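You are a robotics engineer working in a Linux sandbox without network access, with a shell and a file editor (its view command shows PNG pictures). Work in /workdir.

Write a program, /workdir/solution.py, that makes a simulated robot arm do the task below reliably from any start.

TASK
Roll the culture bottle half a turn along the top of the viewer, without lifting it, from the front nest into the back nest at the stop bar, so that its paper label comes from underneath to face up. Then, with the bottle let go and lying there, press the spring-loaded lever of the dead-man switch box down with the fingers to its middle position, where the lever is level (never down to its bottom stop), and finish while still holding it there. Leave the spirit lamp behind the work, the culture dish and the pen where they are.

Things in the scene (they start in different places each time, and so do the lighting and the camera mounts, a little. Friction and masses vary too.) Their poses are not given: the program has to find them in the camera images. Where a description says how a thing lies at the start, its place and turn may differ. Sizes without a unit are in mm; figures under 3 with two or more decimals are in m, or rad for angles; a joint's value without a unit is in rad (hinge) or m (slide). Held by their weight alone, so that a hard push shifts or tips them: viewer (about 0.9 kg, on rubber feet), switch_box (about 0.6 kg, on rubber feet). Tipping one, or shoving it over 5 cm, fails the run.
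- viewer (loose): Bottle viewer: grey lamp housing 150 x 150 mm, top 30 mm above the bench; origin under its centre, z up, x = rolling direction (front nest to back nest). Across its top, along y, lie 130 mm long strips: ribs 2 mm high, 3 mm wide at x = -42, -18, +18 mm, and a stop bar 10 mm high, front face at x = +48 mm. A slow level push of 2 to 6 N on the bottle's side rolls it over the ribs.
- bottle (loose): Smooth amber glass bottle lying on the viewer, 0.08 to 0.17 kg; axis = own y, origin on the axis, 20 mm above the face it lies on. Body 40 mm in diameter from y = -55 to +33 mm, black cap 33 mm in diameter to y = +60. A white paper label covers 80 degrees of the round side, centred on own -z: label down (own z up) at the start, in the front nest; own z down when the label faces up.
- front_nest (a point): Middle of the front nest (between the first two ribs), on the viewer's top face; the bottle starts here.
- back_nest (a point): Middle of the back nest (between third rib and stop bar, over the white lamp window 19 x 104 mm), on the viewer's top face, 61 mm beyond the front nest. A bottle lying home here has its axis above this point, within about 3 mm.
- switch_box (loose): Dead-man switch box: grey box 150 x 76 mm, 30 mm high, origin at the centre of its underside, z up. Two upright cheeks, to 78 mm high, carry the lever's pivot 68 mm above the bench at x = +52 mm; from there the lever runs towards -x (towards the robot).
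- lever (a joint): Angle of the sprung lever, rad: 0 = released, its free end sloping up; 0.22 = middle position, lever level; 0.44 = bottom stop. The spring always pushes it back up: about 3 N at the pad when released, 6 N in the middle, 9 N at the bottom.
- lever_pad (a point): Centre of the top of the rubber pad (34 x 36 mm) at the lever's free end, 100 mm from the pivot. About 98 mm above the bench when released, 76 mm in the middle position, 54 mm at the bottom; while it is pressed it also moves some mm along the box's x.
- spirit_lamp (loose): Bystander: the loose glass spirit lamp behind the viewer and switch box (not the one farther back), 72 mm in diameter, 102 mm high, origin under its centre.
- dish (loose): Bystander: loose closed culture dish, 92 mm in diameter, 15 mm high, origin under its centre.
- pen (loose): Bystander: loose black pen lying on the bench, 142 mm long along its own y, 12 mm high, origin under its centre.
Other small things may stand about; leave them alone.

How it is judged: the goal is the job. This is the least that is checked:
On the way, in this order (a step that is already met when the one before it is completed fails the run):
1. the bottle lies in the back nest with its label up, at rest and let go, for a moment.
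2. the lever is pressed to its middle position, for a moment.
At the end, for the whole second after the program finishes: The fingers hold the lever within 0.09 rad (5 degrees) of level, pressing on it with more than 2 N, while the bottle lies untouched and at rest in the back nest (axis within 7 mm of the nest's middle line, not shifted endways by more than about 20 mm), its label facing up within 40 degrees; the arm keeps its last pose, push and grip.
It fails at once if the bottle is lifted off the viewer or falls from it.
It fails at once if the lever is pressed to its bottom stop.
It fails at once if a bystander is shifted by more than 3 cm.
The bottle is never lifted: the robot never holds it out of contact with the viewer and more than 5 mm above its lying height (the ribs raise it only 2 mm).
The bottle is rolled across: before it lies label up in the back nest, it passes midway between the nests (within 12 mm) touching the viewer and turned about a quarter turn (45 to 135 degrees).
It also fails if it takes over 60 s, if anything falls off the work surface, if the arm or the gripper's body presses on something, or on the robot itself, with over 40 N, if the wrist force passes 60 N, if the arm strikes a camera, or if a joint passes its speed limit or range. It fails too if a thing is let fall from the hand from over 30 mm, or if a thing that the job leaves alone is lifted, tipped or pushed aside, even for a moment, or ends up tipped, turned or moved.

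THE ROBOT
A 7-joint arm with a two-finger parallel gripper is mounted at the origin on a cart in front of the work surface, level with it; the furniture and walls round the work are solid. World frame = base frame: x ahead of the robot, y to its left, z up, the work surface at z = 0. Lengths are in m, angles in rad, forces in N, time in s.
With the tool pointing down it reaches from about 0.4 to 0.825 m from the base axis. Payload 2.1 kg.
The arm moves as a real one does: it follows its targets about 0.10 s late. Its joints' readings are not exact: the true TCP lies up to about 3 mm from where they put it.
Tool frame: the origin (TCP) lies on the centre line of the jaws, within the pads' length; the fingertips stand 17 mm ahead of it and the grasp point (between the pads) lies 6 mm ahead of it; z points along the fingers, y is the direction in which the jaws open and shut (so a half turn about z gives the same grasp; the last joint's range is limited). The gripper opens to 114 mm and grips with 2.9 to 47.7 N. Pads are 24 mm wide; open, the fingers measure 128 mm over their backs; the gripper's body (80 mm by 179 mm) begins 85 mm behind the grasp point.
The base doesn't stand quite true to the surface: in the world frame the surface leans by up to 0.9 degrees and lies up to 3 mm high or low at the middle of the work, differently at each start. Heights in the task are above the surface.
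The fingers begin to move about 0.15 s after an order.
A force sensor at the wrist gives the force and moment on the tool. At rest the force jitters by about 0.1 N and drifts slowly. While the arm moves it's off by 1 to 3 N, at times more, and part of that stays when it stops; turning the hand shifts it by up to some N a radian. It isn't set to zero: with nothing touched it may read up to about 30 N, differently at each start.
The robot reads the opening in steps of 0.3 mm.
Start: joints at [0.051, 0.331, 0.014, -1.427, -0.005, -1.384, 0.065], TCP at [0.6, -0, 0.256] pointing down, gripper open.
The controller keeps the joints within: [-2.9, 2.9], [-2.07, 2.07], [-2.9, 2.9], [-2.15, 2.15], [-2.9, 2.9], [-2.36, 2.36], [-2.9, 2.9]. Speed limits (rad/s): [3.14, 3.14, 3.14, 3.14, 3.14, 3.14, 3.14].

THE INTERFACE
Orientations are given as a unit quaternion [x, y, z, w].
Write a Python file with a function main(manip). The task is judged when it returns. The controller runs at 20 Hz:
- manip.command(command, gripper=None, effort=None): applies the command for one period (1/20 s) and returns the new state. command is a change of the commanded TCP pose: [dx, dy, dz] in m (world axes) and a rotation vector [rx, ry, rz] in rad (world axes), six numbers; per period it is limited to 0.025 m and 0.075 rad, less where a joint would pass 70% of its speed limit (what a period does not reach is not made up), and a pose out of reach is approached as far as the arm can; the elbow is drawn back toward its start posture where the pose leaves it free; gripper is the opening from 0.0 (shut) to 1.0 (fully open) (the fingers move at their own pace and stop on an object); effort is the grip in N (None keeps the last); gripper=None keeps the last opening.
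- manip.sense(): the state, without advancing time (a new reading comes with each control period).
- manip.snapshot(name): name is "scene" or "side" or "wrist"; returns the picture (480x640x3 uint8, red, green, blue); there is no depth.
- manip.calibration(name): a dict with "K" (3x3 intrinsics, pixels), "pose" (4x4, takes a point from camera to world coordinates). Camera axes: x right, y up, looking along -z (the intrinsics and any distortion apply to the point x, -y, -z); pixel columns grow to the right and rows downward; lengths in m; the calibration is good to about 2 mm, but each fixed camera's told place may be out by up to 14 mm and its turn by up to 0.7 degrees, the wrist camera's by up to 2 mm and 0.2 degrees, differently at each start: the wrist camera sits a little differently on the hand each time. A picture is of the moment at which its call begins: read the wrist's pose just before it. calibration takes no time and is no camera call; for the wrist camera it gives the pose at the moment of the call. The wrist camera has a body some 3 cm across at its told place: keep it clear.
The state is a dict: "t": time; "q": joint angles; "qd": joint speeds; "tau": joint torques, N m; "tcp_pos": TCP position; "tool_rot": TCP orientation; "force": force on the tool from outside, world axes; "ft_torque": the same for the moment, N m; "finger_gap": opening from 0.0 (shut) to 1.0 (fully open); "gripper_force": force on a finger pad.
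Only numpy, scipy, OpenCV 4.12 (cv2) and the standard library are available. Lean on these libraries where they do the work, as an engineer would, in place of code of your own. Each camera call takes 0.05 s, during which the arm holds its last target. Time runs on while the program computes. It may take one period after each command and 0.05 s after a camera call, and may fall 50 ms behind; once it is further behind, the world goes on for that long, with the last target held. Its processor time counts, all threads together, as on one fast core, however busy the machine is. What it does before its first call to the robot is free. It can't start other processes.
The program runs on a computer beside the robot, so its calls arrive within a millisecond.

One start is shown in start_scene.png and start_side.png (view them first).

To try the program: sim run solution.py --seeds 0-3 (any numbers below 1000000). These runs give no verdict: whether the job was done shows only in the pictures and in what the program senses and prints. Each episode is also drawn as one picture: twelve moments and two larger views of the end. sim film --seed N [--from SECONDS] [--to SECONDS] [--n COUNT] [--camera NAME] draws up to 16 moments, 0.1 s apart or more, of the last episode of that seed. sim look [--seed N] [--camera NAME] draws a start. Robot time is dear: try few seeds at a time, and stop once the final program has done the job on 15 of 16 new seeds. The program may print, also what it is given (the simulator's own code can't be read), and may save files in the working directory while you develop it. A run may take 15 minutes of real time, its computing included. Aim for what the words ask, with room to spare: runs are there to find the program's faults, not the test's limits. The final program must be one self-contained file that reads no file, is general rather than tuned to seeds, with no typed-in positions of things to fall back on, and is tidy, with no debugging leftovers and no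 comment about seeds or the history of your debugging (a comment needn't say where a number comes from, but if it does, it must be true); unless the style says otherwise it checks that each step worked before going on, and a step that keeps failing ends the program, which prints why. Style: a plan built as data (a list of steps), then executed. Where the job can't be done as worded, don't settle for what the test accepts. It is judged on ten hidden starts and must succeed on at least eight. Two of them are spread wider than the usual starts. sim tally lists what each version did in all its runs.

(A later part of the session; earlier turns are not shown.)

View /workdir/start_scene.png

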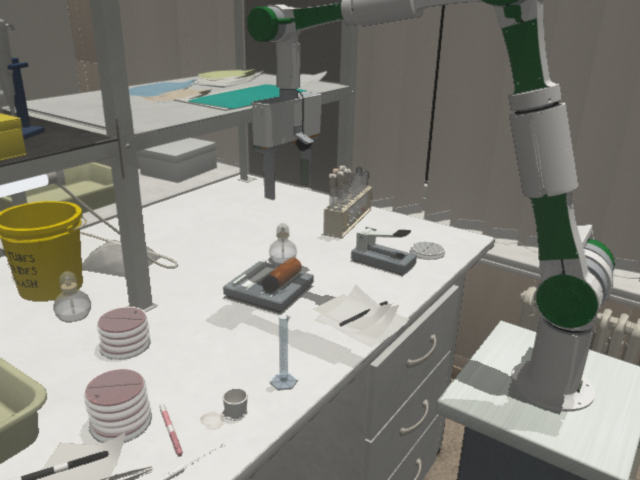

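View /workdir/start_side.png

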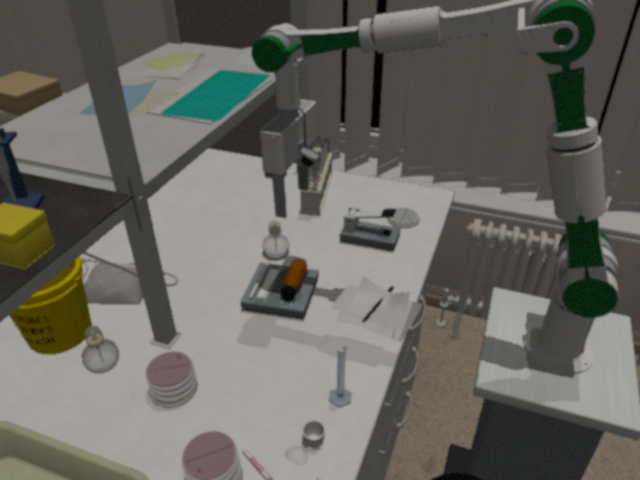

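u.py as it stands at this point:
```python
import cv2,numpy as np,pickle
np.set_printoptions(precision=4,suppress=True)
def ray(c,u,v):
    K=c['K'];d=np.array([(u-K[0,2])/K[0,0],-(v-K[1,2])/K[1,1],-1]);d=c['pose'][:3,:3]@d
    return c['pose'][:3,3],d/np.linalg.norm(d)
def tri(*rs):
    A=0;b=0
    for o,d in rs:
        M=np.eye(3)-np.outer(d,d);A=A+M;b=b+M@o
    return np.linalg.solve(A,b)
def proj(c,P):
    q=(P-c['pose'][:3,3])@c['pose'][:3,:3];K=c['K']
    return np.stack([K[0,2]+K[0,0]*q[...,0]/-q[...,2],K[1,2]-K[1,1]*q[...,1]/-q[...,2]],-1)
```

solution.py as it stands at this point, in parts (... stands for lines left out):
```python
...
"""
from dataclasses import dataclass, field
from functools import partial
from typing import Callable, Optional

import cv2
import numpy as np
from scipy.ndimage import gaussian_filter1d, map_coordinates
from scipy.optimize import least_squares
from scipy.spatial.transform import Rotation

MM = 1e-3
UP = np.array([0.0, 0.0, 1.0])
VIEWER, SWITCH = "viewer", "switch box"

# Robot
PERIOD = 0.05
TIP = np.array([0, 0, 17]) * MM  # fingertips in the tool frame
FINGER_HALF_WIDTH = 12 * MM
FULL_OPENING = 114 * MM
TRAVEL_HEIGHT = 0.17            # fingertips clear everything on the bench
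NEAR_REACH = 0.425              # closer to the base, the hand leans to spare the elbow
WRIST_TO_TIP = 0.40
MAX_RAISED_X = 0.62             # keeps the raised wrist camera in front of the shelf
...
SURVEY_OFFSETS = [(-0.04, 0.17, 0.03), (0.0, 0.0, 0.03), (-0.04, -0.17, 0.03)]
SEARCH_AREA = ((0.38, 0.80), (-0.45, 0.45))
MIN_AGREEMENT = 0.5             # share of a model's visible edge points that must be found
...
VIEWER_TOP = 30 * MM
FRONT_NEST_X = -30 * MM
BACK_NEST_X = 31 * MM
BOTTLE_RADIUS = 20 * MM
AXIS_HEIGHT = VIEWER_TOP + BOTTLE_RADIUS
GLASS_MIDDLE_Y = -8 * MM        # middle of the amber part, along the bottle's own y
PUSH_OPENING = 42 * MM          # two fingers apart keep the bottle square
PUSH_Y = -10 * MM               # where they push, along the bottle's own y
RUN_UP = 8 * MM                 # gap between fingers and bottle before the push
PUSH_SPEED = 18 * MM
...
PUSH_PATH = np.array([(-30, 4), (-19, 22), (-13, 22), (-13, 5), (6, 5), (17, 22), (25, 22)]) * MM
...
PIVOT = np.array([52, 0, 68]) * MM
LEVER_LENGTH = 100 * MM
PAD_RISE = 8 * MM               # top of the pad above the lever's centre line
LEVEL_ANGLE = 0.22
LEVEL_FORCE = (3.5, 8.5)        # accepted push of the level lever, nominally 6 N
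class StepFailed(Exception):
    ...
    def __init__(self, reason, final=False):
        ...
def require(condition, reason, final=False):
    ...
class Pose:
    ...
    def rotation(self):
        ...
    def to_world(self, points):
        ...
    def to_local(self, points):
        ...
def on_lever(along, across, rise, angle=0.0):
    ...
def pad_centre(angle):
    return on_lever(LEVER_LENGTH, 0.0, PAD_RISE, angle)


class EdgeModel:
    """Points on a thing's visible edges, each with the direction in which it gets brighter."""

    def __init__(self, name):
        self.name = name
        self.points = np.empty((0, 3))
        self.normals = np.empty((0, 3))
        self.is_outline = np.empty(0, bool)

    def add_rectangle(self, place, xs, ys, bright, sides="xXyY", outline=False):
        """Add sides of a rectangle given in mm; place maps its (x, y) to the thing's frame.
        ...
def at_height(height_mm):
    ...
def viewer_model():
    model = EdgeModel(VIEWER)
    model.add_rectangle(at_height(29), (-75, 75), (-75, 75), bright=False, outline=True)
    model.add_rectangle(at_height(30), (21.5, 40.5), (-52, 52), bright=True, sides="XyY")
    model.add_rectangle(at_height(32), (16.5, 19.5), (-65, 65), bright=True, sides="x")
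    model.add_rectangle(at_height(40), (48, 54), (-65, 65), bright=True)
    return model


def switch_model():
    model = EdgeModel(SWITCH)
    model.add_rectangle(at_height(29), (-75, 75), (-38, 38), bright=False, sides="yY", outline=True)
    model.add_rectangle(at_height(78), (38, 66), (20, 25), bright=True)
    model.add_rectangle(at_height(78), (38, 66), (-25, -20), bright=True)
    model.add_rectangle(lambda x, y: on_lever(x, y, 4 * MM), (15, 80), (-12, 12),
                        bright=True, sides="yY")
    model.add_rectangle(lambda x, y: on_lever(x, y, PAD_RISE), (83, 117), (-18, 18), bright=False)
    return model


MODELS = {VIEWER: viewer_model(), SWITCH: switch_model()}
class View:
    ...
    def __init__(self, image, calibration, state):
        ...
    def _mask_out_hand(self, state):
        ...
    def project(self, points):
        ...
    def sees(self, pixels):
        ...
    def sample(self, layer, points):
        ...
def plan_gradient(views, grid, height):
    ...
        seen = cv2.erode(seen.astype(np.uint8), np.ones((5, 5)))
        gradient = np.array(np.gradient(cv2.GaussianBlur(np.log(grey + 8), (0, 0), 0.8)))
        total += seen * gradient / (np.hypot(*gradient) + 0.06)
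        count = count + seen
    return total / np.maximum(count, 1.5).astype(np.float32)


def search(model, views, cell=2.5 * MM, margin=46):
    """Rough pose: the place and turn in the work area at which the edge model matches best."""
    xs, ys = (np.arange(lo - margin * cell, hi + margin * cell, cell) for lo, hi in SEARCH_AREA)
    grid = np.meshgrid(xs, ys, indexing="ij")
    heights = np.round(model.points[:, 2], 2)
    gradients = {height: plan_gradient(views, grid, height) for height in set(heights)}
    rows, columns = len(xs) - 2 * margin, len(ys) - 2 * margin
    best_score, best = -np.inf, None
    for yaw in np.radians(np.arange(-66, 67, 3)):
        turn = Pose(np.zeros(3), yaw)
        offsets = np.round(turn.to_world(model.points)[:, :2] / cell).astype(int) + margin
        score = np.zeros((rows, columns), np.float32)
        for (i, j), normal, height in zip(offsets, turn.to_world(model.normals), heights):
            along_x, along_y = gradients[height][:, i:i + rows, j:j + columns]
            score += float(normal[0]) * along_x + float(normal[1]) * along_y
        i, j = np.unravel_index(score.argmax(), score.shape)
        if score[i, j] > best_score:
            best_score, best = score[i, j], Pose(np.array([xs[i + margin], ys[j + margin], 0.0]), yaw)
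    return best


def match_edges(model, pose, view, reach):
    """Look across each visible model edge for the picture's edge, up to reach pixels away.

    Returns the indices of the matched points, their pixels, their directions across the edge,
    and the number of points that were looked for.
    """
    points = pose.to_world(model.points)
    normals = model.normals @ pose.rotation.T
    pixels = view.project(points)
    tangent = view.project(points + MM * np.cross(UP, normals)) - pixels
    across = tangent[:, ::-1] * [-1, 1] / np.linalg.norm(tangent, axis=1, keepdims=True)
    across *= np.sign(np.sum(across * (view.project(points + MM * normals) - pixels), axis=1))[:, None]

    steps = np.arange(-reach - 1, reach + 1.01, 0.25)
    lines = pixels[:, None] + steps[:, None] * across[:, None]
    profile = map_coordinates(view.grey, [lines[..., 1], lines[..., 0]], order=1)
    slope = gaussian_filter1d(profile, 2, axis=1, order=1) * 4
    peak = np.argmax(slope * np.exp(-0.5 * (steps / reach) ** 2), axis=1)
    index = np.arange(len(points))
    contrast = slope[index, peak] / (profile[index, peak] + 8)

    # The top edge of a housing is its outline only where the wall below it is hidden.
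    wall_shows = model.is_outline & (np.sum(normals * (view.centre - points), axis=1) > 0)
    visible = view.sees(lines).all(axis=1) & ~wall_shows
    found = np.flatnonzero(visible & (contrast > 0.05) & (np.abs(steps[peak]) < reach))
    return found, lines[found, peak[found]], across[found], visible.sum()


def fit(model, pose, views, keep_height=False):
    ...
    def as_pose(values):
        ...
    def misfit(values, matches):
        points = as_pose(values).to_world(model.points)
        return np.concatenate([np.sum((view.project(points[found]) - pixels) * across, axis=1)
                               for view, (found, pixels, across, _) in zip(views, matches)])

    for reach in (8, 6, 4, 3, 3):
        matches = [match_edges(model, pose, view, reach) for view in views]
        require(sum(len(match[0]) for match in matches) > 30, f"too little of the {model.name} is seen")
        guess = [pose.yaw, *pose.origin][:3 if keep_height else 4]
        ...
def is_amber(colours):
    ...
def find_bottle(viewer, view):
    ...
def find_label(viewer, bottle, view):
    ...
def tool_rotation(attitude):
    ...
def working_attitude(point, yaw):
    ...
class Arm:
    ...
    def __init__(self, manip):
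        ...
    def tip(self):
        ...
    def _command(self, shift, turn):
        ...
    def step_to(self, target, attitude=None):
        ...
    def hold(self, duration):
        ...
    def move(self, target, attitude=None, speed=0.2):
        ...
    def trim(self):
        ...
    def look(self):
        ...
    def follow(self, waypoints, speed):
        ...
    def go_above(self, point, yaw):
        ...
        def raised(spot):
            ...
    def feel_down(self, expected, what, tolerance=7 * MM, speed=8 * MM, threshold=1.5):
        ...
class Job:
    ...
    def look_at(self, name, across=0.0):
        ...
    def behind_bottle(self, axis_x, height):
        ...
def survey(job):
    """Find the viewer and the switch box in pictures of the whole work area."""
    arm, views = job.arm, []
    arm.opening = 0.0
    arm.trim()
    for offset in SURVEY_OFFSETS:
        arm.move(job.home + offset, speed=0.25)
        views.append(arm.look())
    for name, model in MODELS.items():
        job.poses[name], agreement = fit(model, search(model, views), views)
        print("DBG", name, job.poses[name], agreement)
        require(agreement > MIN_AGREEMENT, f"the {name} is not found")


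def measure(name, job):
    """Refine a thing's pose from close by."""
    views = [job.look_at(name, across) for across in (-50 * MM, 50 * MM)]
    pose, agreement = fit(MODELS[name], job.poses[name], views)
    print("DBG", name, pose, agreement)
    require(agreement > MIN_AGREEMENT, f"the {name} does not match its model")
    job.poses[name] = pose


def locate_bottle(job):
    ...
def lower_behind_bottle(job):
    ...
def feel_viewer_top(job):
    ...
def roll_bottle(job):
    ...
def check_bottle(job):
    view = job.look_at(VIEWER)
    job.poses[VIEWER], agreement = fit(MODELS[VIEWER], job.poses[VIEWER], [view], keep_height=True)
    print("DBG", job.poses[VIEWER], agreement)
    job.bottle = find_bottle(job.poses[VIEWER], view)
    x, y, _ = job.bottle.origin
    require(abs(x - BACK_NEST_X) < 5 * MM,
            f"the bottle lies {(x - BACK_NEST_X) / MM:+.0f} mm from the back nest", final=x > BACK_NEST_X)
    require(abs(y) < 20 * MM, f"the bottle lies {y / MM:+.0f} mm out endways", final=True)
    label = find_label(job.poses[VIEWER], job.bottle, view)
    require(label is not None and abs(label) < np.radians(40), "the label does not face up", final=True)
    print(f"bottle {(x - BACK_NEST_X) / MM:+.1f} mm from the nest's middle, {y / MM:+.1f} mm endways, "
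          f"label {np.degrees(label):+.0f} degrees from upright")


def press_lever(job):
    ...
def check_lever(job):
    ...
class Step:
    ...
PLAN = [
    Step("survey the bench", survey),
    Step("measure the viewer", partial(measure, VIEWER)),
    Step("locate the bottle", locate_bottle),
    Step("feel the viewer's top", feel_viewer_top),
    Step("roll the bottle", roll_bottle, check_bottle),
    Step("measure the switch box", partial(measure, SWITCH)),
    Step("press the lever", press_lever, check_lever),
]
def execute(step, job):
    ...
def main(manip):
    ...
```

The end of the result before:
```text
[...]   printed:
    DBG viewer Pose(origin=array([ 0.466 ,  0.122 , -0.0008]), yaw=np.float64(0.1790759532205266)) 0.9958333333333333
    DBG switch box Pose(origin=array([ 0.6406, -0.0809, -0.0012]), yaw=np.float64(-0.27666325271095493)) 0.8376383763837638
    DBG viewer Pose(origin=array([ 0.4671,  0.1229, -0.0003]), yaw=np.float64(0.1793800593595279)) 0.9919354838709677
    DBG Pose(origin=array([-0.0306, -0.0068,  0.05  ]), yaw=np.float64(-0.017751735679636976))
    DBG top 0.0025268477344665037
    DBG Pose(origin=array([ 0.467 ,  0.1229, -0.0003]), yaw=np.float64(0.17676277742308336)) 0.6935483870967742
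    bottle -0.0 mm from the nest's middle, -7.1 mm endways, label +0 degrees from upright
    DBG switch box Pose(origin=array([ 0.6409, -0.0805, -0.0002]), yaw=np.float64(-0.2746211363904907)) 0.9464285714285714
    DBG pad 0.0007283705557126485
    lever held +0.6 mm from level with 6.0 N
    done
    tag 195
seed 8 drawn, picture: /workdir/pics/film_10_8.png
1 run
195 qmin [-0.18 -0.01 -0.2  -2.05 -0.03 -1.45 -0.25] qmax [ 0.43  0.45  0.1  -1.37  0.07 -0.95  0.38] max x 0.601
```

```bash
cd /workdir; python3 - <<'E'
import re
s=open('solution.py').read()
def rep(a,b):
    global s
    assert s.count(a)==1,a
    s=s.replace(a,b)
s=re.sub(r"SURVEY_OFFSETS = .*","SURVEY_OFFSETS = [(-0.08, 0.22, 0.03), (0.0, 0.10, 0.03),       # from the hand's start\n                  (0.0, -0.10, 0.03), (-0.08, -0.22, 0.03)]",s)
rep('''def search(model, views, cell=2.5 * MM, margin=46):
    """Rough pose: the place and turn in the work area at which the edge model matches best."""''','''def search(model, views, count=5, cell=2.5 * MM, margin=46):
    """Rough poses: the places and turns in the work area at which the edge model matches best."""''')
a=s.index("    best_score, best = -np.inf");b=s.index("def match_edges")
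s=s[:a]+'''    yaws = np.radians(np.arange(-66, 67, 3))
    scores = np.zeros((len(yaws), rows, columns), np.float32)
    for yaw, score in zip(yaws, scores):
        turn = Pose(np.zeros(3), yaw)
        offsets = np.round(turn.to_world(model.points)[:, :2] / cell).astype(int) + margin
        for (i, j), normal, height in zip(offsets, turn.to_world(model.normals), heights):
            along_x, along_y = gradients[height][:, i:i + rows, j:j + columns]
            score += float(normal[0]) * along_x + float(normal[1]) * along_y
    best = scores.max(axis=0)
    peaks = sorted(np.argwhere(best == maximum_filter(best, 7)), key=lambda peak: -best[tuple(peak)])
    return [Pose(np.array([xs[i + margin], ys[j + margin], 0.0]), yaws[scores[:, i, j].argmax()])
            for i, j in peaks[:count]]


'''+s[b:]
rep("gaussian_filter1d, map_coordinates","gaussian_filter1d, map_coordinates, maximum_filter")
rep('''        require(sum(len(match[0]) for match in matches) > 30, f"too little of the {model.name} is seen")
''','''        if sum(len(match[0]) for match in matches) < 40:
            return pose, 0.0
''')
rep('''        job.poses[name], agreement = fit(model, search(model, views), views)
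''','''        fits = [fit(model, rough, views) for rough in search(model, views)]
        job.poses[name], agreement = max(fits, key=lambda candidate: candidate[1])
''')
rep('''    job.poses[VIEWER], agreement = fit(MODELS[VIEWER], job.poses[VIEWER], [view], keep_height=True)
''','''    job.poses[VIEWER], _ = fit(MODELS[VIEWER], job.poses[VIEWER], [view], keep_height=True)
''')
rep('''    def __init__(self, name):
        self.name = name
''','''    def __init__(self):
''')
s=s.replace("EdgeModel(VIEWER)","EdgeModel()").replace("EdgeModel(SWITCH)","EdgeModel()")
s="".join(l for l in s.splitlines(True) if '"DBG' not in l)
rep('''    job.poses[name] = pose
''','''    job.poses[name] = pose
    print(f"{name} at {np.round(pose.origin, 3)}, turned {np.degrees(pose.yaw):+.0f} degrees, "
          f"{agreement:.0%} of its edges found")
''')
rep('''TIP = np.array([0, 0, 17]) * MM  # fingertips in the tool frame''','''TIP = 17 * MM * UP              # fingertips in the tool frame''')
open('solution.py','w').write(s)
E
cat solution.py; sim run solution.py --seeds 100-103
```

```text
"""Roll the culture bottle into the viewer's back nest, then hold the dead-man lever level.

The viewer and the switch box are found by fitting edge models to wrist-camera pictures.
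The job itself is the list PLAN at the end of the file. Units: m, rad, N, s.
"""
from dataclasses import dataclass, field
from functools import partial
from typing import Callable, Optional

import cv2
import numpy as np
from scipy.ndimage import gaussian_filter1d, map_coordinates, maximum_filter
from scipy.optimize import least_squares
from scipy.spatial.transform import Rotation

MM = 1e-3
UP = np.array([0.0, 0.0, 1.0])
VIEWER, SWITCH = "viewer", "switch box"

# Robot
PERIOD = 0.05
TIP = 17 * MM * UP              # fingertips in the tool frame
FINGER_HALF_WIDTH = 12 * MM
FULL_OPENING = 114 * MM
TRAVEL_HEIGHT = 0.17            # fingertips clear everything on the bench
NEAR_REACH = 0.425              # closer to the base, the hand leans to spare the elbow
WRIST_TO_TIP = 0.40
MAX_RAISED_X = 0.62             # keeps the raised wrist camera in front of the shelf

# Vision
SURVEY_OFFSETS = [(-0.08, 0.22, 0.03), (0.0, 0.10, 0.03),       # from the hand's start
                  (0.0, -0.10, 0.03), (-0.08, -0.22, 0.03)]
SEARCH_AREA = ((0.38, 0.80), (-0.45, 0.45))
MIN_AGREEMENT = 0.5             # share of a model's visible edge points that must be found

# Viewer and bottle, in the viewer's frame
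VIEWER_TOP = 30 * MM
FRONT_NEST_X = -30 * MM
BACK_NEST_X = 31 * MM
BOTTLE_RADIUS = 20 * MM
AXIS_HEIGHT = VIEWER_TOP + BOTTLE_RADIUS
GLASS_MIDDLE_Y = -8 * MM        # middle of the amber part, along the bottle's own y
PUSH_OPENING = 42 * MM          # two fingers apart keep the bottle square
PUSH_Y = -10 * MM               # where they push, along the bottle's own y
RUN_UP = 8 * MM                 # gap between fingers and bottle before the push
PUSH_SPEED = 18 * MM
# Path of the push: (x of the axis of a bottle that touches the fingers, fingertip height above
# the viewer). At each rib the fingers climb with the glass, so that their friction helps the
# bottle to turn. They come down again between the ribs, once it has rolled on ahead of them.
PUSH_PATH = np.array([(-30, 4), (-19, 22), (-13, 22), (-13, 5), (6, 5), (17, 22), (25, 22)]) * MM

# Switch box, in its own frame
PIVOT = np.array([52, 0, 68]) * MM
LEVER_LENGTH = 100 * MM
PAD_RISE = 8 * MM               # top of the pad above the lever's centre line
LEVEL_ANGLE = 0.22
LEVEL_FORCE = (3.5, 8.5)        # accepted push of the level lever, nominally 6 N


class StepFailed(Exception):
    """A step did not do what it should; final means that another try cannot help."""

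    def __init__(self, reason, final=False):
        super().__init__(reason)
        self.final = final


def require(condition, reason, final=False):
    if not condition:
        raise StepFailed(reason, final)


# ---------------------------------------------------------------- geometry

@dataclass
class Pose:
    """Place and turn of a thing that stands on the bench."""
    origin: np.ndarray
    yaw: float

    @property
    def rotation(self):
        return Rotation.from_euler("z", self.yaw).as_matrix()

    def to_world(self, points):
        return np.asarray(points) @ self.rotation.T + self.origin

    def to_local(self, points):
        return (np.asarray(points) - self.origin) @ self.rotation


def on_lever(along, across, rise, angle=0.0):
    """A point fixed to the lever, in the switch box's frame, at the given lever angle."""
    slope = Rotation.from_euler("y", LEVEL_ANGLE - angle)
    return PIVOT + slope.apply([-along, across, rise])


def pad_centre(angle):
    return on_lever(LEVER_LENGTH, 0.0, PAD_RISE, angle)


class EdgeModel:
    """Points on a thing's visible edges, each with the direction in which it gets brighter."""

    def __init__(self):
        self.points = np.empty((0, 3))
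        self.normals = np.empty((0, 3))
        self.is_outline = np.empty(0, bool)

    def add_rectangle(self, place, xs, ys, bright, sides="xXyY", outline=False):
        """Add sides of a rectangle given in mm; place maps its (x, y) to the thing's frame.

        In sides, a small letter names the side at the low end of that axis, a capital the high.
        """
        (x0, x1), (y0, y1) = xs, ys
        ends = {"x": ((x0, y0), (x0, y1), (-1, 0)), "X": ((x1, y0), (x1, y1), (1, 0)),
                "y": ((x0, y0), (x1, y0), (0, -1)), "Y": ((x0, y1), (x1, y1), (0, 1))}
        for side in sides:
            start, end, outward = map(np.array, ends[side])
            count = int(np.clip(np.linalg.norm(end - start) / 4, 2, 14))
            for share in np.linspace(0.15, 0.85, count):
                spot = (start + share * (end - start)) * MM
                point = place(*spot)
                normal = (place(*(spot + outward * MM)) - point) / MM
                self.points = np.vstack([self.points, point])
                self.normals = np.vstack([self.normals, -normal if bright else normal])
                self.is_outline = np.append(self.is_outline, outline)


def at_height(height_mm):
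    return lambda x, y: np.array([x, y, height_mm * MM])


def viewer_model():
    model = EdgeModel()
    model.add_rectangle(at_height(29), (-75, 75), (-75, 75), bright=False, outline=True)
    model.add_rectangle(at_height(30), (21.5, 40.5), (-52, 52), bright=True, sides="XyY")
    model.add_rectangle(at_height(32), (16.5, 19.5), (-65, 65), bright=True, sides="x")
    model.add_rectangle(at_height(40), (48, 54), (-65, 65), bright=True)
    return model


def switch_model():
    model = EdgeModel()
    model.add_rectangle(at_height(29), (-75, 75), (-38, 38), bright=False, sides="yY", outline=True)
    model.add_rectangle(at_height(78), (38, 66), (20, 25), bright=True)
    model.add_rectangle(at_height(78), (38, 66), (-25, -20), bright=True)
    model.add_rectangle(lambda x, y: on_lever(x, y, 4 * MM), (15, 80), (-12, 12),
                        bright=True, sides="yY")
    model.add_rectangle(lambda x, y: on_lever(x, y, PAD_RISE), (83, 117), (-18, 18), bright=False)
    return model


MODELS = {VIEWER: viewer_model(), SWITCH: switch_model()}


# ---------------------------------------------------------------- vision

class View:
    """A wrist-camera picture, taken with the fingers shut, and its calibration."""

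    def __init__(self, image, calibration, state):
        self.image = image
        self.grey = cv2.GaussianBlur(image.astype(np.float32).mean(axis=2), (0, 0), 0.7)
        self.intrinsics = np.asarray(calibration["K"])
        pose = np.asarray(calibration["pose"])
        self.centre = pose[:3, 3]
        self.axes = pose[:3, :3] * [1, -1, -1]
        self.clear = self._mask_out_hand(state)

    def _mask_out_hand(self, state):
        tool = Rotation.from_quat(state["tool_rot"])
        clear = np.ones(self.grey.shape, np.uint8)
        fingers = [(x, s * y, z) for x in (-13, 13) for s in (-1, 1) for y, z in ((10, 20), (15, -75))]
        carriage = [(x, y, z) for x in (-13, 13) for y in (-45, 45) for z in (-72, -95)]
        for part in (fingers, carriage):
            pixels = self.project(state["tcp_pos"] + tool.apply(np.array(part) * MM))
            cv2.fillConvexPoly(clear, cv2.convexHull(pixels.astype(np.int32)), 0)
        return clear

    def project(self, points):
        homogeneous = (points - self.centre) @ self.axes @ self.intrinsics.T
        return homogeneous[..., :2] / homogeneous[..., 2:]

    def sees(self, pixels):
        return map_coordinates(self.clear, [pixels[..., 1], pixels[..., 0]], order=0) > 0

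    def sample(self, layer, points):
        """Values of an image layer at a 2-D array of world points, and which of them are seen."""
        pixels = self.project(points).astype(np.float32)
        return cv2.remap(layer, pixels, None, cv2.INTER_LINEAR), self.sees(pixels)


def plan_gradient(views, grid, height):
    """Soft-limited gradient of log brightness on a level plane, averaged over the views."""
    points = np.dstack([*grid, np.full_like(grid[0], height)])
    total, count = np.zeros((2, *grid[0].shape), np.float32), 0
    for view in views:
        grey, seen = view.sample(view.grey, points)
        seen = cv2.erode(seen.astype(np.uint8), np.ones((5, 5)))
        gradient = np.array(np.gradient(cv2.GaussianBlur(np.log(grey + 8), (0, 0), 0.8)))
        total += seen * gradient / (np.hypot(*gradient) + 0.06)
        count = count + seen
    return total / np.maximum(count, 1.5).astype(np.float32)


def search(model, views, count=5, cell=2.5 * MM, margin=46):
    """Rough poses: the places and turns in the work area at which the edge model matches best."""
    xs, ys = (np.arange(lo - margin * cell, hi + margin * cell, cell) for lo, hi in SEARCH_AREA)
    grid = np.meshgrid(xs, ys, indexing="ij")
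    heights = np.round(model.points[:, 2], 2)
    gradients = {height: plan_gradient(views, grid, height) for height in set(heights)}
    rows, columns = len(xs) - 2 * margin, len(ys) - 2 * margin
    yaws = np.radians(np.arange(-66, 67, 3))
    scores = np.zeros((len(yaws), rows, columns), np.float32)
    for yaw, score in zip(yaws, scores):
        turn = Pose(np.zeros(3), yaw)
        offsets = np.round(turn.to_world(model.points)[:, :2] / cell).astype(int) + margin
        for (i, j), normal, height in zip(offsets, turn.to_world(model.normals), heights):
            along_x, along_y = gradients[height][:, i:i + rows, j:j + columns]
            score += float(normal[0]) * along_x + float(normal[1]) * along_y
    best = scores.max(axis=0)
    peaks = sorted(np.argwhere(best == maximum_filter(best, 7)), key=lambda peak: -best[tuple(peak)])
    return [Pose(np.array([xs[i + margin], ys[j + margin], 0.0]), yaws[scores[:, i, j].argmax()])
            for i, j in peaks[:count]]


def match_edges(model, pose, view, reach):
    """Look across each visible model edge for the picture's edge, up to reach pixels away.

    Returns the indices of the matched points, their pixels, their directions across the edge,
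    and the number of points that were looked for.
    """
    points = pose.to_world(model.points)
    normals = model.normals @ pose.rotation.T
    pixels = view.project(points)
    tangent = view.project(points + MM * np.cross(UP, normals)) - pixels
    across = tangent[:, ::-1] * [-1, 1] / np.linalg.norm(tangent, axis=1, keepdims=True)
    across *= np.sign(np.sum(across * (view.project(points + MM * normals) - pixels), axis=1))[:, None]

    steps = np.arange(-reach - 1, reach + 1.01, 0.25)
    lines = pixels[:, None] + steps[:, None] * across[:, None]
    profile = map_coordinates(view.grey, [lines[..., 1], lines[..., 0]], order=1)
    slope = gaussian_filter1d(profile, 2, axis=1, order=1) * 4
    peak = np.argmax(slope * np.exp(-0.5 * (steps / reach) ** 2), axis=1)
    index = np.arange(len(points))
    contrast = slope[index, peak] / (profile[index, peak] + 8)

    # The top edge of a housing is its outline only where the wall below it is hidden.
    wall_shows = model.is_outline & (np.sum(normals * (view.centre - points), axis=1) > 0)
    visible = view.sees(lines).all(axis=1) & ~wall_shows
    found = np.flatnonzero(visible & (contrast > 0.05) & (np.abs(steps[peak]) < reach))
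    return found, lines[found, peak[found]], across[found], visible.sum()


def fit(model, pose, views, keep_height=False):
    """Refine a pose. Returns it with the share of the visible edge points that agree with it."""
    height = pose.origin[2]

    def as_pose(values):
        yaw, x, y, z = [*values, height][:4]
        return Pose(np.array([x, y, z]), yaw)

    def misfit(values, matches):
        points = as_pose(values).to_world(model.points)
        return np.concatenate([np.sum((view.project(points[found]) - pixels) * across, axis=1)
                               for view, (found, pixels, across, _) in zip(views, matches)])

    for reach in (8, 6, 4, 3, 3):
        matches = [match_edges(model, pose, view, reach) for view in views]
        if sum(len(match[0]) for match in matches) < 40:
            return pose, 0.0
        guess = [pose.yaw, *pose.origin][:3 if keep_height else 4]
        result = least_squares(misfit, guess, args=(matches,), loss="cauchy", f_scale=reach / 4,
                               x_scale="jac")
        pose = as_pose(result.x)
    return pose, np.sum(np.abs(result.fun) < 1.5) / sum(match[3] for match in matches)


def is_amber(colours):
    red, green, blue = np.moveaxis(colours.astype(np.float32), -1, 0)
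    return (red > 1.45 * green) & (red > 2.0 * blue) & (red > 20)


def find_bottle(viewer, view):
    """Pose of the bottle in the viewer's frame, from its amber outline."""
    ticks = np.arange(-90, 90) * MM
    plane = np.dstack([*np.meshgrid(ticks, ticks), np.full((len(ticks),) * 2, AXIS_HEIGHT)])
    colours, seen = view.sample(view.image, viewer.to_world(plane))
    glass = cv2.morphologyEx((is_amber(colours) & seen).astype(np.uint8), cv2.MORPH_OPEN, np.ones((2, 2)))
    require(glass.sum() > 800, "no bottle is seen on the viewer")
    moments = cv2.moments(cv2.convexHull(cv2.findNonZero(glass)))
    x, y = ticks[0] + MM * np.array([moments["m10"], moments["m01"]]) / moments["m00"]
    skew = -0.5 * np.arctan2(2 * moments["mu11"], moments["mu02"] - moments["mu20"])
    return Pose(np.array([x, y - GLASS_MIDDLE_Y, AXIS_HEIGHT]), skew)


def find_label(viewer, bottle, view):
    """Angle of the label's middle from straight up (positive: rolled past it), or None."""
    angles, ys = np.meshgrid(np.radians(np.arange(-90, 91, 2.0)), np.arange(-28, 8) * MM)
    outward = np.dstack([np.sin(angles), np.zeros_like(angles), np.cos(angles)])
    surface = viewer.to_world(bottle.to_world(BOTTLE_RADIUS * outward + ys[..., None] * [0, 1, 0]))
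    colours, seen = view.sample(view.image, surface)
    to_camera = view.centre - surface
    facing = np.sum(outward @ viewer.rotation.T * to_camera, axis=2) / np.linalg.norm(to_camera, axis=2)
    paper = (seen & (facing > 0.3) & (colours[..., 2] > 0.65 * colours[..., 0])).mean(axis=0) > 0.6
    return float(angles[0, paper].mean()) if paper.sum() > 15 else None


# ---------------------------------------------------------------- motion

def tool_rotation(attitude):
    """Fingers down, turned by a yaw, the wrist leaning forward over the fingertips by a lean."""
    yaw, lean = attitude
    return Rotation.from_euler("xyz", [np.pi, lean, yaw])


def working_attitude(point, yaw):
    """Upright if the point can be reached so, else leaning just enough."""
    return np.array([yaw, np.clip((NEAR_REACH - np.hypot(*point[:2])) / WRIST_TO_TIP, 0.0, 0.14)])


class Arm:
    """Moves the middle of the fingertips. An attitude is a pair (yaw, lean)."""

    def __init__(self, manip):
        self.manip = manip
        self.state = manip.sense()
        self.target = self.tip
        self.attitude = np.zeros(2)
        self.opening = self.state["finger_gap"]

    @property
    def tip(self):
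        return self.state["tcp_pos"] + Rotation.from_quat(self.state["tool_rot"]).apply(TIP)

    def _command(self, shift, turn):
        self.state = self.manip.command([*shift, *turn], gripper=self.opening)

    def step_to(self, target, attitude=None):
        attitude = self.attitude if attitude is None else attitude
        old, new = tool_rotation(self.attitude), tool_rotation(attitude)
        self._command(target - self.target - new.apply(TIP) + old.apply(TIP),
                      (new * old.inv()).as_rotvec())
        self.target, self.attitude = target, attitude

    def hold(self, duration):
        """Stay put; returns the mean fingertip position and the mean force."""
        readings = []
        for _ in range(round(duration / PERIOD)):
            self.step_to(self.target)
            readings.append((self.tip, self.state["force"]))
        return np.mean(readings, axis=0)

    def move(self, target, attitude=None, speed=0.2):
        """Straight minimum-jerk move at about the given mean speed."""
        start, start_attitude = self.target, self.attitude
        turn = np.zeros(2) if attitude is None else attitude - start_attitude
        duration = 0.4 + max(np.linalg.norm(target - start) / speed, np.linalg.norm(turn) / 0.6)
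        for u in np.linspace(0, 1, round(duration / PERIOD) + 1)[1:]:
            share = u ** 3 * (10 - 15 * u + 6 * u * u)
            self.step_to(start + share * (target - start), start_attitude + share * turn)

    def trim(self):
        """In free air, take out the offset between the commanded and the measured pose."""
        self.hold(0.2)
        tip, _ = self.hold(0.3)
        wanted = tool_rotation(self.attitude)
        turn = (wanted * Rotation.from_quat(self.state["tool_rot"]).inv()).as_rotvec()
        error = self.target - tip
        require(np.linalg.norm(error) < 20 * MM and np.linalg.norm(turn) < 0.1,
                "the arm does not reach its target")
        shift = error - np.cross(turn, wanted.apply(TIP))
        for _ in range(4):
            self._command(shift / 4, turn / 4)

    def look(self):
        self.hold(0.35)
        state, calibration = self.manip.sense(), self.manip.calibration("wrist")
        return View(self.manip.snapshot("wrist"), calibration, state)

    def follow(self, waypoints, speed):
        """Go through the waypoints at a steady speed."""
        for waypoint in waypoints:
            count = int(np.linalg.norm(waypoint - self.target) / (speed * PERIOD)) + 1
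            for target in np.linspace(self.target, waypoint, count + 1)[1:]:
                self.step_to(target)

    def go_above(self, point, yaw):
        """Rise to travel height and go above the point, or as near to it as the shelf allows."""
        def raised(spot):
            return np.array([min(spot[0], MAX_RAISED_X), spot[1], TRAVEL_HEIGHT])

        if self.target[2] < TRAVEL_HEIGHT - MM:
            self.move(raised(self.target), speed=0.15)
        self.move(raised(point), np.array([yaw, 0.0]))

    def feel_down(self, expected, what, tolerance=7 * MM, speed=8 * MM, threshold=1.5):
        """Go down until something pushes back; returns how far above the expected height it is."""
        _, unloaded = self.hold(0.3)
        while self.target[2] > expected - tolerance:
            self.step_to(self.target - speed * PERIOD * UP)
            if self.state["force"][2] - unloaded[2] > threshold:
                tip, force = self.hold(0.2)
                if force[2] - unloaded[2] > threshold:
                    require(tip[2] < expected + tolerance, f"the fingers meet something above {what}")
                    return tip[2] - expected
        raise StepFailed(f"the fingers do not meet {what}")


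# ---------------------------------------------------------------- steps

@dataclass
class Job:
    """The arm and what has been learnt about the scene."""
    arm: Arm
    home: np.ndarray
    poses: dict = field(default_factory=dict)   # viewer and switch box, as the camera sees them
    bottle: Optional[Pose] = None               # in the viewer's frame
    top_offset: float = 0.0                     # felt minus seen height of the viewer's top
    level_height: float = 0.0                   # fingertip height at which the lever is level
    unloaded: Optional[np.ndarray] = None       # force reading just before the lever is touched

    def look_at(self, name, across=0.0):
        thing = self.poses[name]
        self.arm.opening = 0.0
        self.arm.go_above(thing.to_world([-55 * MM, across, 0.0]), thing.yaw)
        return self.arm.look()

    def behind_bottle(self, axis_x, height):
        """Fingertip position that touches a bottle whose axis is at axis_x on the viewer."""
        return self.poses[VIEWER].to_world([axis_x - BOTTLE_RADIUS - FINGER_HALF_WIDTH,
                                            self.bottle.origin[1] + PUSH_Y,
                                            VIEWER_TOP + self.top_offset + height])


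def survey(job):
    """Find the viewer and the switch box in pictures of the whole work area."""
    arm, views = job.arm, []
    arm.opening = 0.0
    arm.trim()
    for offset in SURVEY_OFFSETS:
        arm.move(job.home + offset, speed=0.25)
        views.append(arm.look())
    for name, model in MODELS.items():
        fits = [fit(model, rough, views) for rough in search(model, views)]
        job.poses[name], agreement = max(fits, key=lambda candidate: candidate[1])
        require(agreement > MIN_AGREEMENT, f"the {name} is not found")


def measure(name, job):
    """Refine a thing's pose from close by."""
    views = [job.look_at(name, across) for across in (-50 * MM, 50 * MM)]
    pose, agreement = fit(MODELS[name], job.poses[name], views)
    require(agreement > MIN_AGREEMENT, f"the {name} does not match its model")
    job.poses[name] = pose
    print(f"{name} at {np.round(pose.origin, 3)}, turned {np.degrees(pose.yaw):+.0f} degrees, "
          f"{agreement:.0%} of its edges found")


def locate_bottle(job):
    job.bottle = find_bottle(job.poses[VIEWER], job.look_at(VIEWER))
    require(abs(job.bottle.origin[0] - FRONT_NEST_X) < 7 * MM, "the bottle is not in the front nest")


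def lower_behind_bottle(job):
    """Bring the parted fingers down to just above the viewer, a run-up behind the bottle."""
    arm, start = job.arm, job.bottle.origin[0] - RUN_UP
    hover = job.behind_bottle(start, 50 * MM)
    yaw = job.poses[VIEWER].yaw
    arm.go_above(hover, yaw)
    arm.opening = PUSH_OPENING / FULL_OPENING
    arm.move(hover, working_attitude(hover, yaw), speed=0.12)
    arm.trim()
    arm.move(job.behind_bottle(start, 9 * MM), speed=0.06)


def feel_viewer_top(job):
    """Touch the viewer behind the bottle, so that the push can pass just over the ribs."""
    lower_behind_bottle(job)
    start = job.bottle.origin[0] - RUN_UP
    job.top_offset += job.arm.feel_down(job.behind_bottle(start, 0.0)[2], "the viewer's top")
    job.arm.move(job.behind_bottle(start, PUSH_PATH[0, 1]))


def roll_bottle(job):
    """Push the bottle from wherever it lies into the back nest, and draw back from it."""
    arm, start = job.arm, job.bottle.origin[0] - RUN_UP
    fingers_are_raised = arm.target[2] > job.behind_bottle(start, BOTTLE_RADIUS)[2]
    if fingers_are_raised:
        lower_behind_bottle(job)
    arm.follow([job.behind_bottle(x, height) for x, height in PUSH_PATH if x > start], PUSH_SPEED)
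    arm.hold(0.4)
    end_x, end_height = PUSH_PATH[-1]
    arm.move(job.behind_bottle(end_x - 20 * MM, end_height), speed=0.06)


def check_bottle(job):
    view = job.look_at(VIEWER)
    job.poses[VIEWER], _ = fit(MODELS[VIEWER], job.poses[VIEWER], [view], keep_height=True)
    job.bottle = find_bottle(job.poses[VIEWER], view)
    x, y, _ = job.bottle.origin
    require(abs(x - BACK_NEST_X) < 5 * MM,
            f"the bottle lies {(x - BACK_NEST_X) / MM:+.0f} mm from the back nest", final=x > BACK_NEST_X)
    require(abs(y) < 20 * MM, f"the bottle lies {y / MM:+.0f} mm out endways", final=True)
    label = find_label(job.poses[VIEWER], job.bottle, view)
    require(label is not None and abs(label) < np.radians(40), "the label does not face up", final=True)
    print(f"bottle {(x - BACK_NEST_X) / MM:+.1f} mm from the nest's middle, {y / MM:+.1f} mm endways, "
          f"label {np.degrees(label):+.0f} degrees from upright")


def press_lever(job):
    """Feel for the pad with the shut fingers, then follow its arc down to level."""
    arm, box = job.arm, job.poses[SWITCH]
    # The pad slopes, so the fingertips meet it with their edge nearest the free end.
    first_touch = box.to_world(on_lever(LEVER_LENGTH + FINGER_HALF_WIDTH, 0.0, PAD_RISE))[2]
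    hover = np.array([*box.to_world(pad_centre(0.0))[:2], first_touch + 11 * MM])
    arm.go_above(hover, box.yaw)
    arm.move(hover, working_attitude(hover, box.yaw), speed=0.1)
    arm.trim()
    _, job.unloaded = arm.hold(0.3)
    offset = arm.feel_down(first_touch, "the lever's pad")
    level = box.to_world(pad_centre(LEVEL_ANGLE)) + offset * UP
    job.level_height = level[2]
    arm.move(level, speed=0.015)


def check_lever(job):
    job.arm.hold(0.3)
    tip, force = job.arm.hold(0.5)
    push, height_error = force[2] - job.unloaded[2], tip[2] - job.level_height
    require(abs(height_error) < 4 * MM, f"the pad is {height_error / MM:+.0f} mm from level")
    require(LEVEL_FORCE[0] < push < LEVEL_FORCE[1], f"the lever pushes back with {push:.1f} N")
    print(f"lever held {height_error / MM:+.1f} mm from level with {push:.1f} N")


# ---------------------------------------------------------------- plan

@dataclass(frozen=True)
class Step:
    """An action, which raises StepFailed if it goes wrong, and a check of its outcome."""
    name: str
    action: Callable
    check: Optional[Callable] = None
    tries: int = 2


PLAN = [
    Step("survey the bench", survey),
    Step("measure the viewer", partial(measure, VIEWER)),
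    Step("locate the bottle", locate_bottle),
    Step("feel the viewer's top", feel_viewer_top),
    Step("roll the bottle", roll_bottle, check_bottle),
    Step("measure the switch box", partial(measure, SWITCH)),
    Step("press the lever", press_lever, check_lever),
]


def execute(step, job):
    """Carry out a step, trying again where that can help. Returns whether it worked."""
    for _ in range(step.tries):
        try:
            step.action(job)
            if step.check:
                step.check(job)
            return True
        except StepFailed as failure:
            print(f"{step.name}: {failure}")
            if failure.final:
                break
    return False


def main(manip):
    arm = Arm(manip)
    job = Job(arm, home=arm.target)
    for step in PLAN:
        if not execute(step, job):
            print(f"stopped: could not {step.name}")
            return
    print("done")
seed 100: ran (38.84 s, 0.94 s of it while the program computed)
  peaks (forces smoothed over 0.04 s; joint_speed as a share of its limit): {'wrist_N': 6.46, 'joint_speed': 0.35}
  printed:
    viewer at [ 0.614  0.072 -0.001], turned -15 degrees, 87% of its edges found
    bottle +0.1 mm from the nest's middle, +5.7 mm endways, label +3 degrees from upright
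    switch box at [ 0.496 -0.144 -0.   ], turned +14 degrees, 96% of its edges found
    lever held +0.1 mm from level with 5.9 N
    done
seed 101: ran (38.28 s, 0.97 s of it while the program computed)
  peaks (forces smoothed over 0.04 s; joint_speed as a share of its limit): {'wrist_N': 6.98, 'joint_speed': 0.24}
  printed:
    viewer at [ 0.612 -0.178 -0.001], turned +4 degrees, 91% of its edges found
    bottle -0.3 mm from the nest's middle, +2.8 mm endways, label -1 degrees from upright
    switch box at [ 0.645  0.124 -0.001], turned -9 degrees, 90% of its edges found
    lever held +0.6 mm from level with 6.4 N
    done
seed 102: ran (39.78 s, 0.92 s of it while the program computed)
  peaks (forces smoothed over 0.04 s; joint_speed as a share of its limit): {'wrist_N': 6.59, 'joint_speed': 0.25}
  printed:
    viewer at [ 0.517  0.18  -0.002], turned -7 degrees, 94% of its edges found
    bottle -0.5 mm from the nest's middle, -9.1 mm endways, label -8 degrees from upright
    switch box at [ 0.61  -0.215 -0.005], turned +2 degrees, 92% of its edges found
    lever held +0.6 mm from level with 6.3 N
    done
seed 103: ran (17.79 s, 1.99 s of it while the program computed)
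  peaks (forces smoothed over 0.04 s; joint_speed as a share of its limit): {'wrist_N': 1.11, 'joint_speed': 0.25}
  printed:
    survey the bench: the switch box is not found
    survey the bench: the switch box is not found
    stopped: could not survey the bench
seed 100 drawn, picture: /workdir/pics/film_14_100.png
seed 101 drawn, picture: /workdir/pics/film_14_101.png
seed 102 drawn, picture: /workdir/pics/film_14_102.png
seed 103 drawn, picture: /workdir/pics/film_14_103.png
4 run
```

```bash
cd /workdir; sed 's/    for step in PLAN:/    for step in PLAN[:1]:/; s/tries: int = 2/tries: int = 1/' solution.py | cat - wrap.txt > dev.py; sim run dev.py --seeds 103; cat > t4.py <<'E'
from u import *
import solution as S,sys
log,pics=pickle.load(open(sys.argv[1],'rb'))
V=[S.View(p[2],p[1],p[3]) for p in pics[:4]]
im=[v.image[...,::-1].copy() for v in V]
m=S.MODELS[S.SWITCH]
F=[]
for p in S.search(m,V):
    q,a=S.fit(m,p,V);print(p,q,a);F.append((a,q))
q=max(F,key=lambda x:x[0])[1]
for v,i in zip(V,im):
    for u in v.project(q.to_world(m.points)): cv2.circle(i,tuple(np.round(u).astype(int)),0,(0,0,255),-1)
cv2.imwrite('m.png',cv2.resize(np.vstack([np.hstack(im[:2]),np.hstack(im[2:])]),None,fx=1.5,fy=1.5))
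E
python3 t4.py $(ls -t data/r*.pkl | head -1)
```

View /workdir/m.png

```text
seed 103: ran (9.27 s, 1.02 s of it while the program computed)
  peaks (forces smoothed over 0.04 s; joint_speed as a share of its limit): {'wrist_N': 0.96, 'joint_speed': 0.19}
  printed:
    survey the bench: the switch box is not found
    stopped: could not survey the bench
    tag 1940
seed 103 drawn, picture: /workdir/pics/film_15_103.png
1 run
Pose(origin=array([0.46  , 0.1425, 0.    ]), yaw=np.float64(0.2617993877991494)) Pose(origin=array([ 0.4608,  0.1407, -0.0055]), yaw=np.float64(0.3009241049022852)) 0.26666666666666666
Pose(origin=array([0.415, 0.165, 0.   ]), yaw=np.float64(0.10471975511965978)) Pose(origin=array([0.429 , 0.1573, 0.0175]), yaw=np.float64(0.22202341437380146)) 0.2840466926070039
Pose(origin=array([ 0.5175, -0.2   ,  0.    ]), yaw=np.float64(0.20943951023931956)) Pose(origin=array([ 0.5106, -0.2015, -0.0062]), yaw=np.float64(0.25906780265254986)) 0.22633744855967078
Pose(origin=array([0.415, 0.2  , 0.   ]), yaw=np.float64(0.5759586531581288)) Pose(origin=array([ 0.4091,  0.206 , -0.0106]), yaw=np.float64(0.4373103630698868)) 0.3192771084337349
Pose(origin=array([0.4125, 0.1275, 0.    ]), yaw=np.float64(0.3141592653589793)) Pose(origin=array([ 0.4121,  0.1272, -0.0059]), yaw=np.float64(0.2940448791635083)) 0.256
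```

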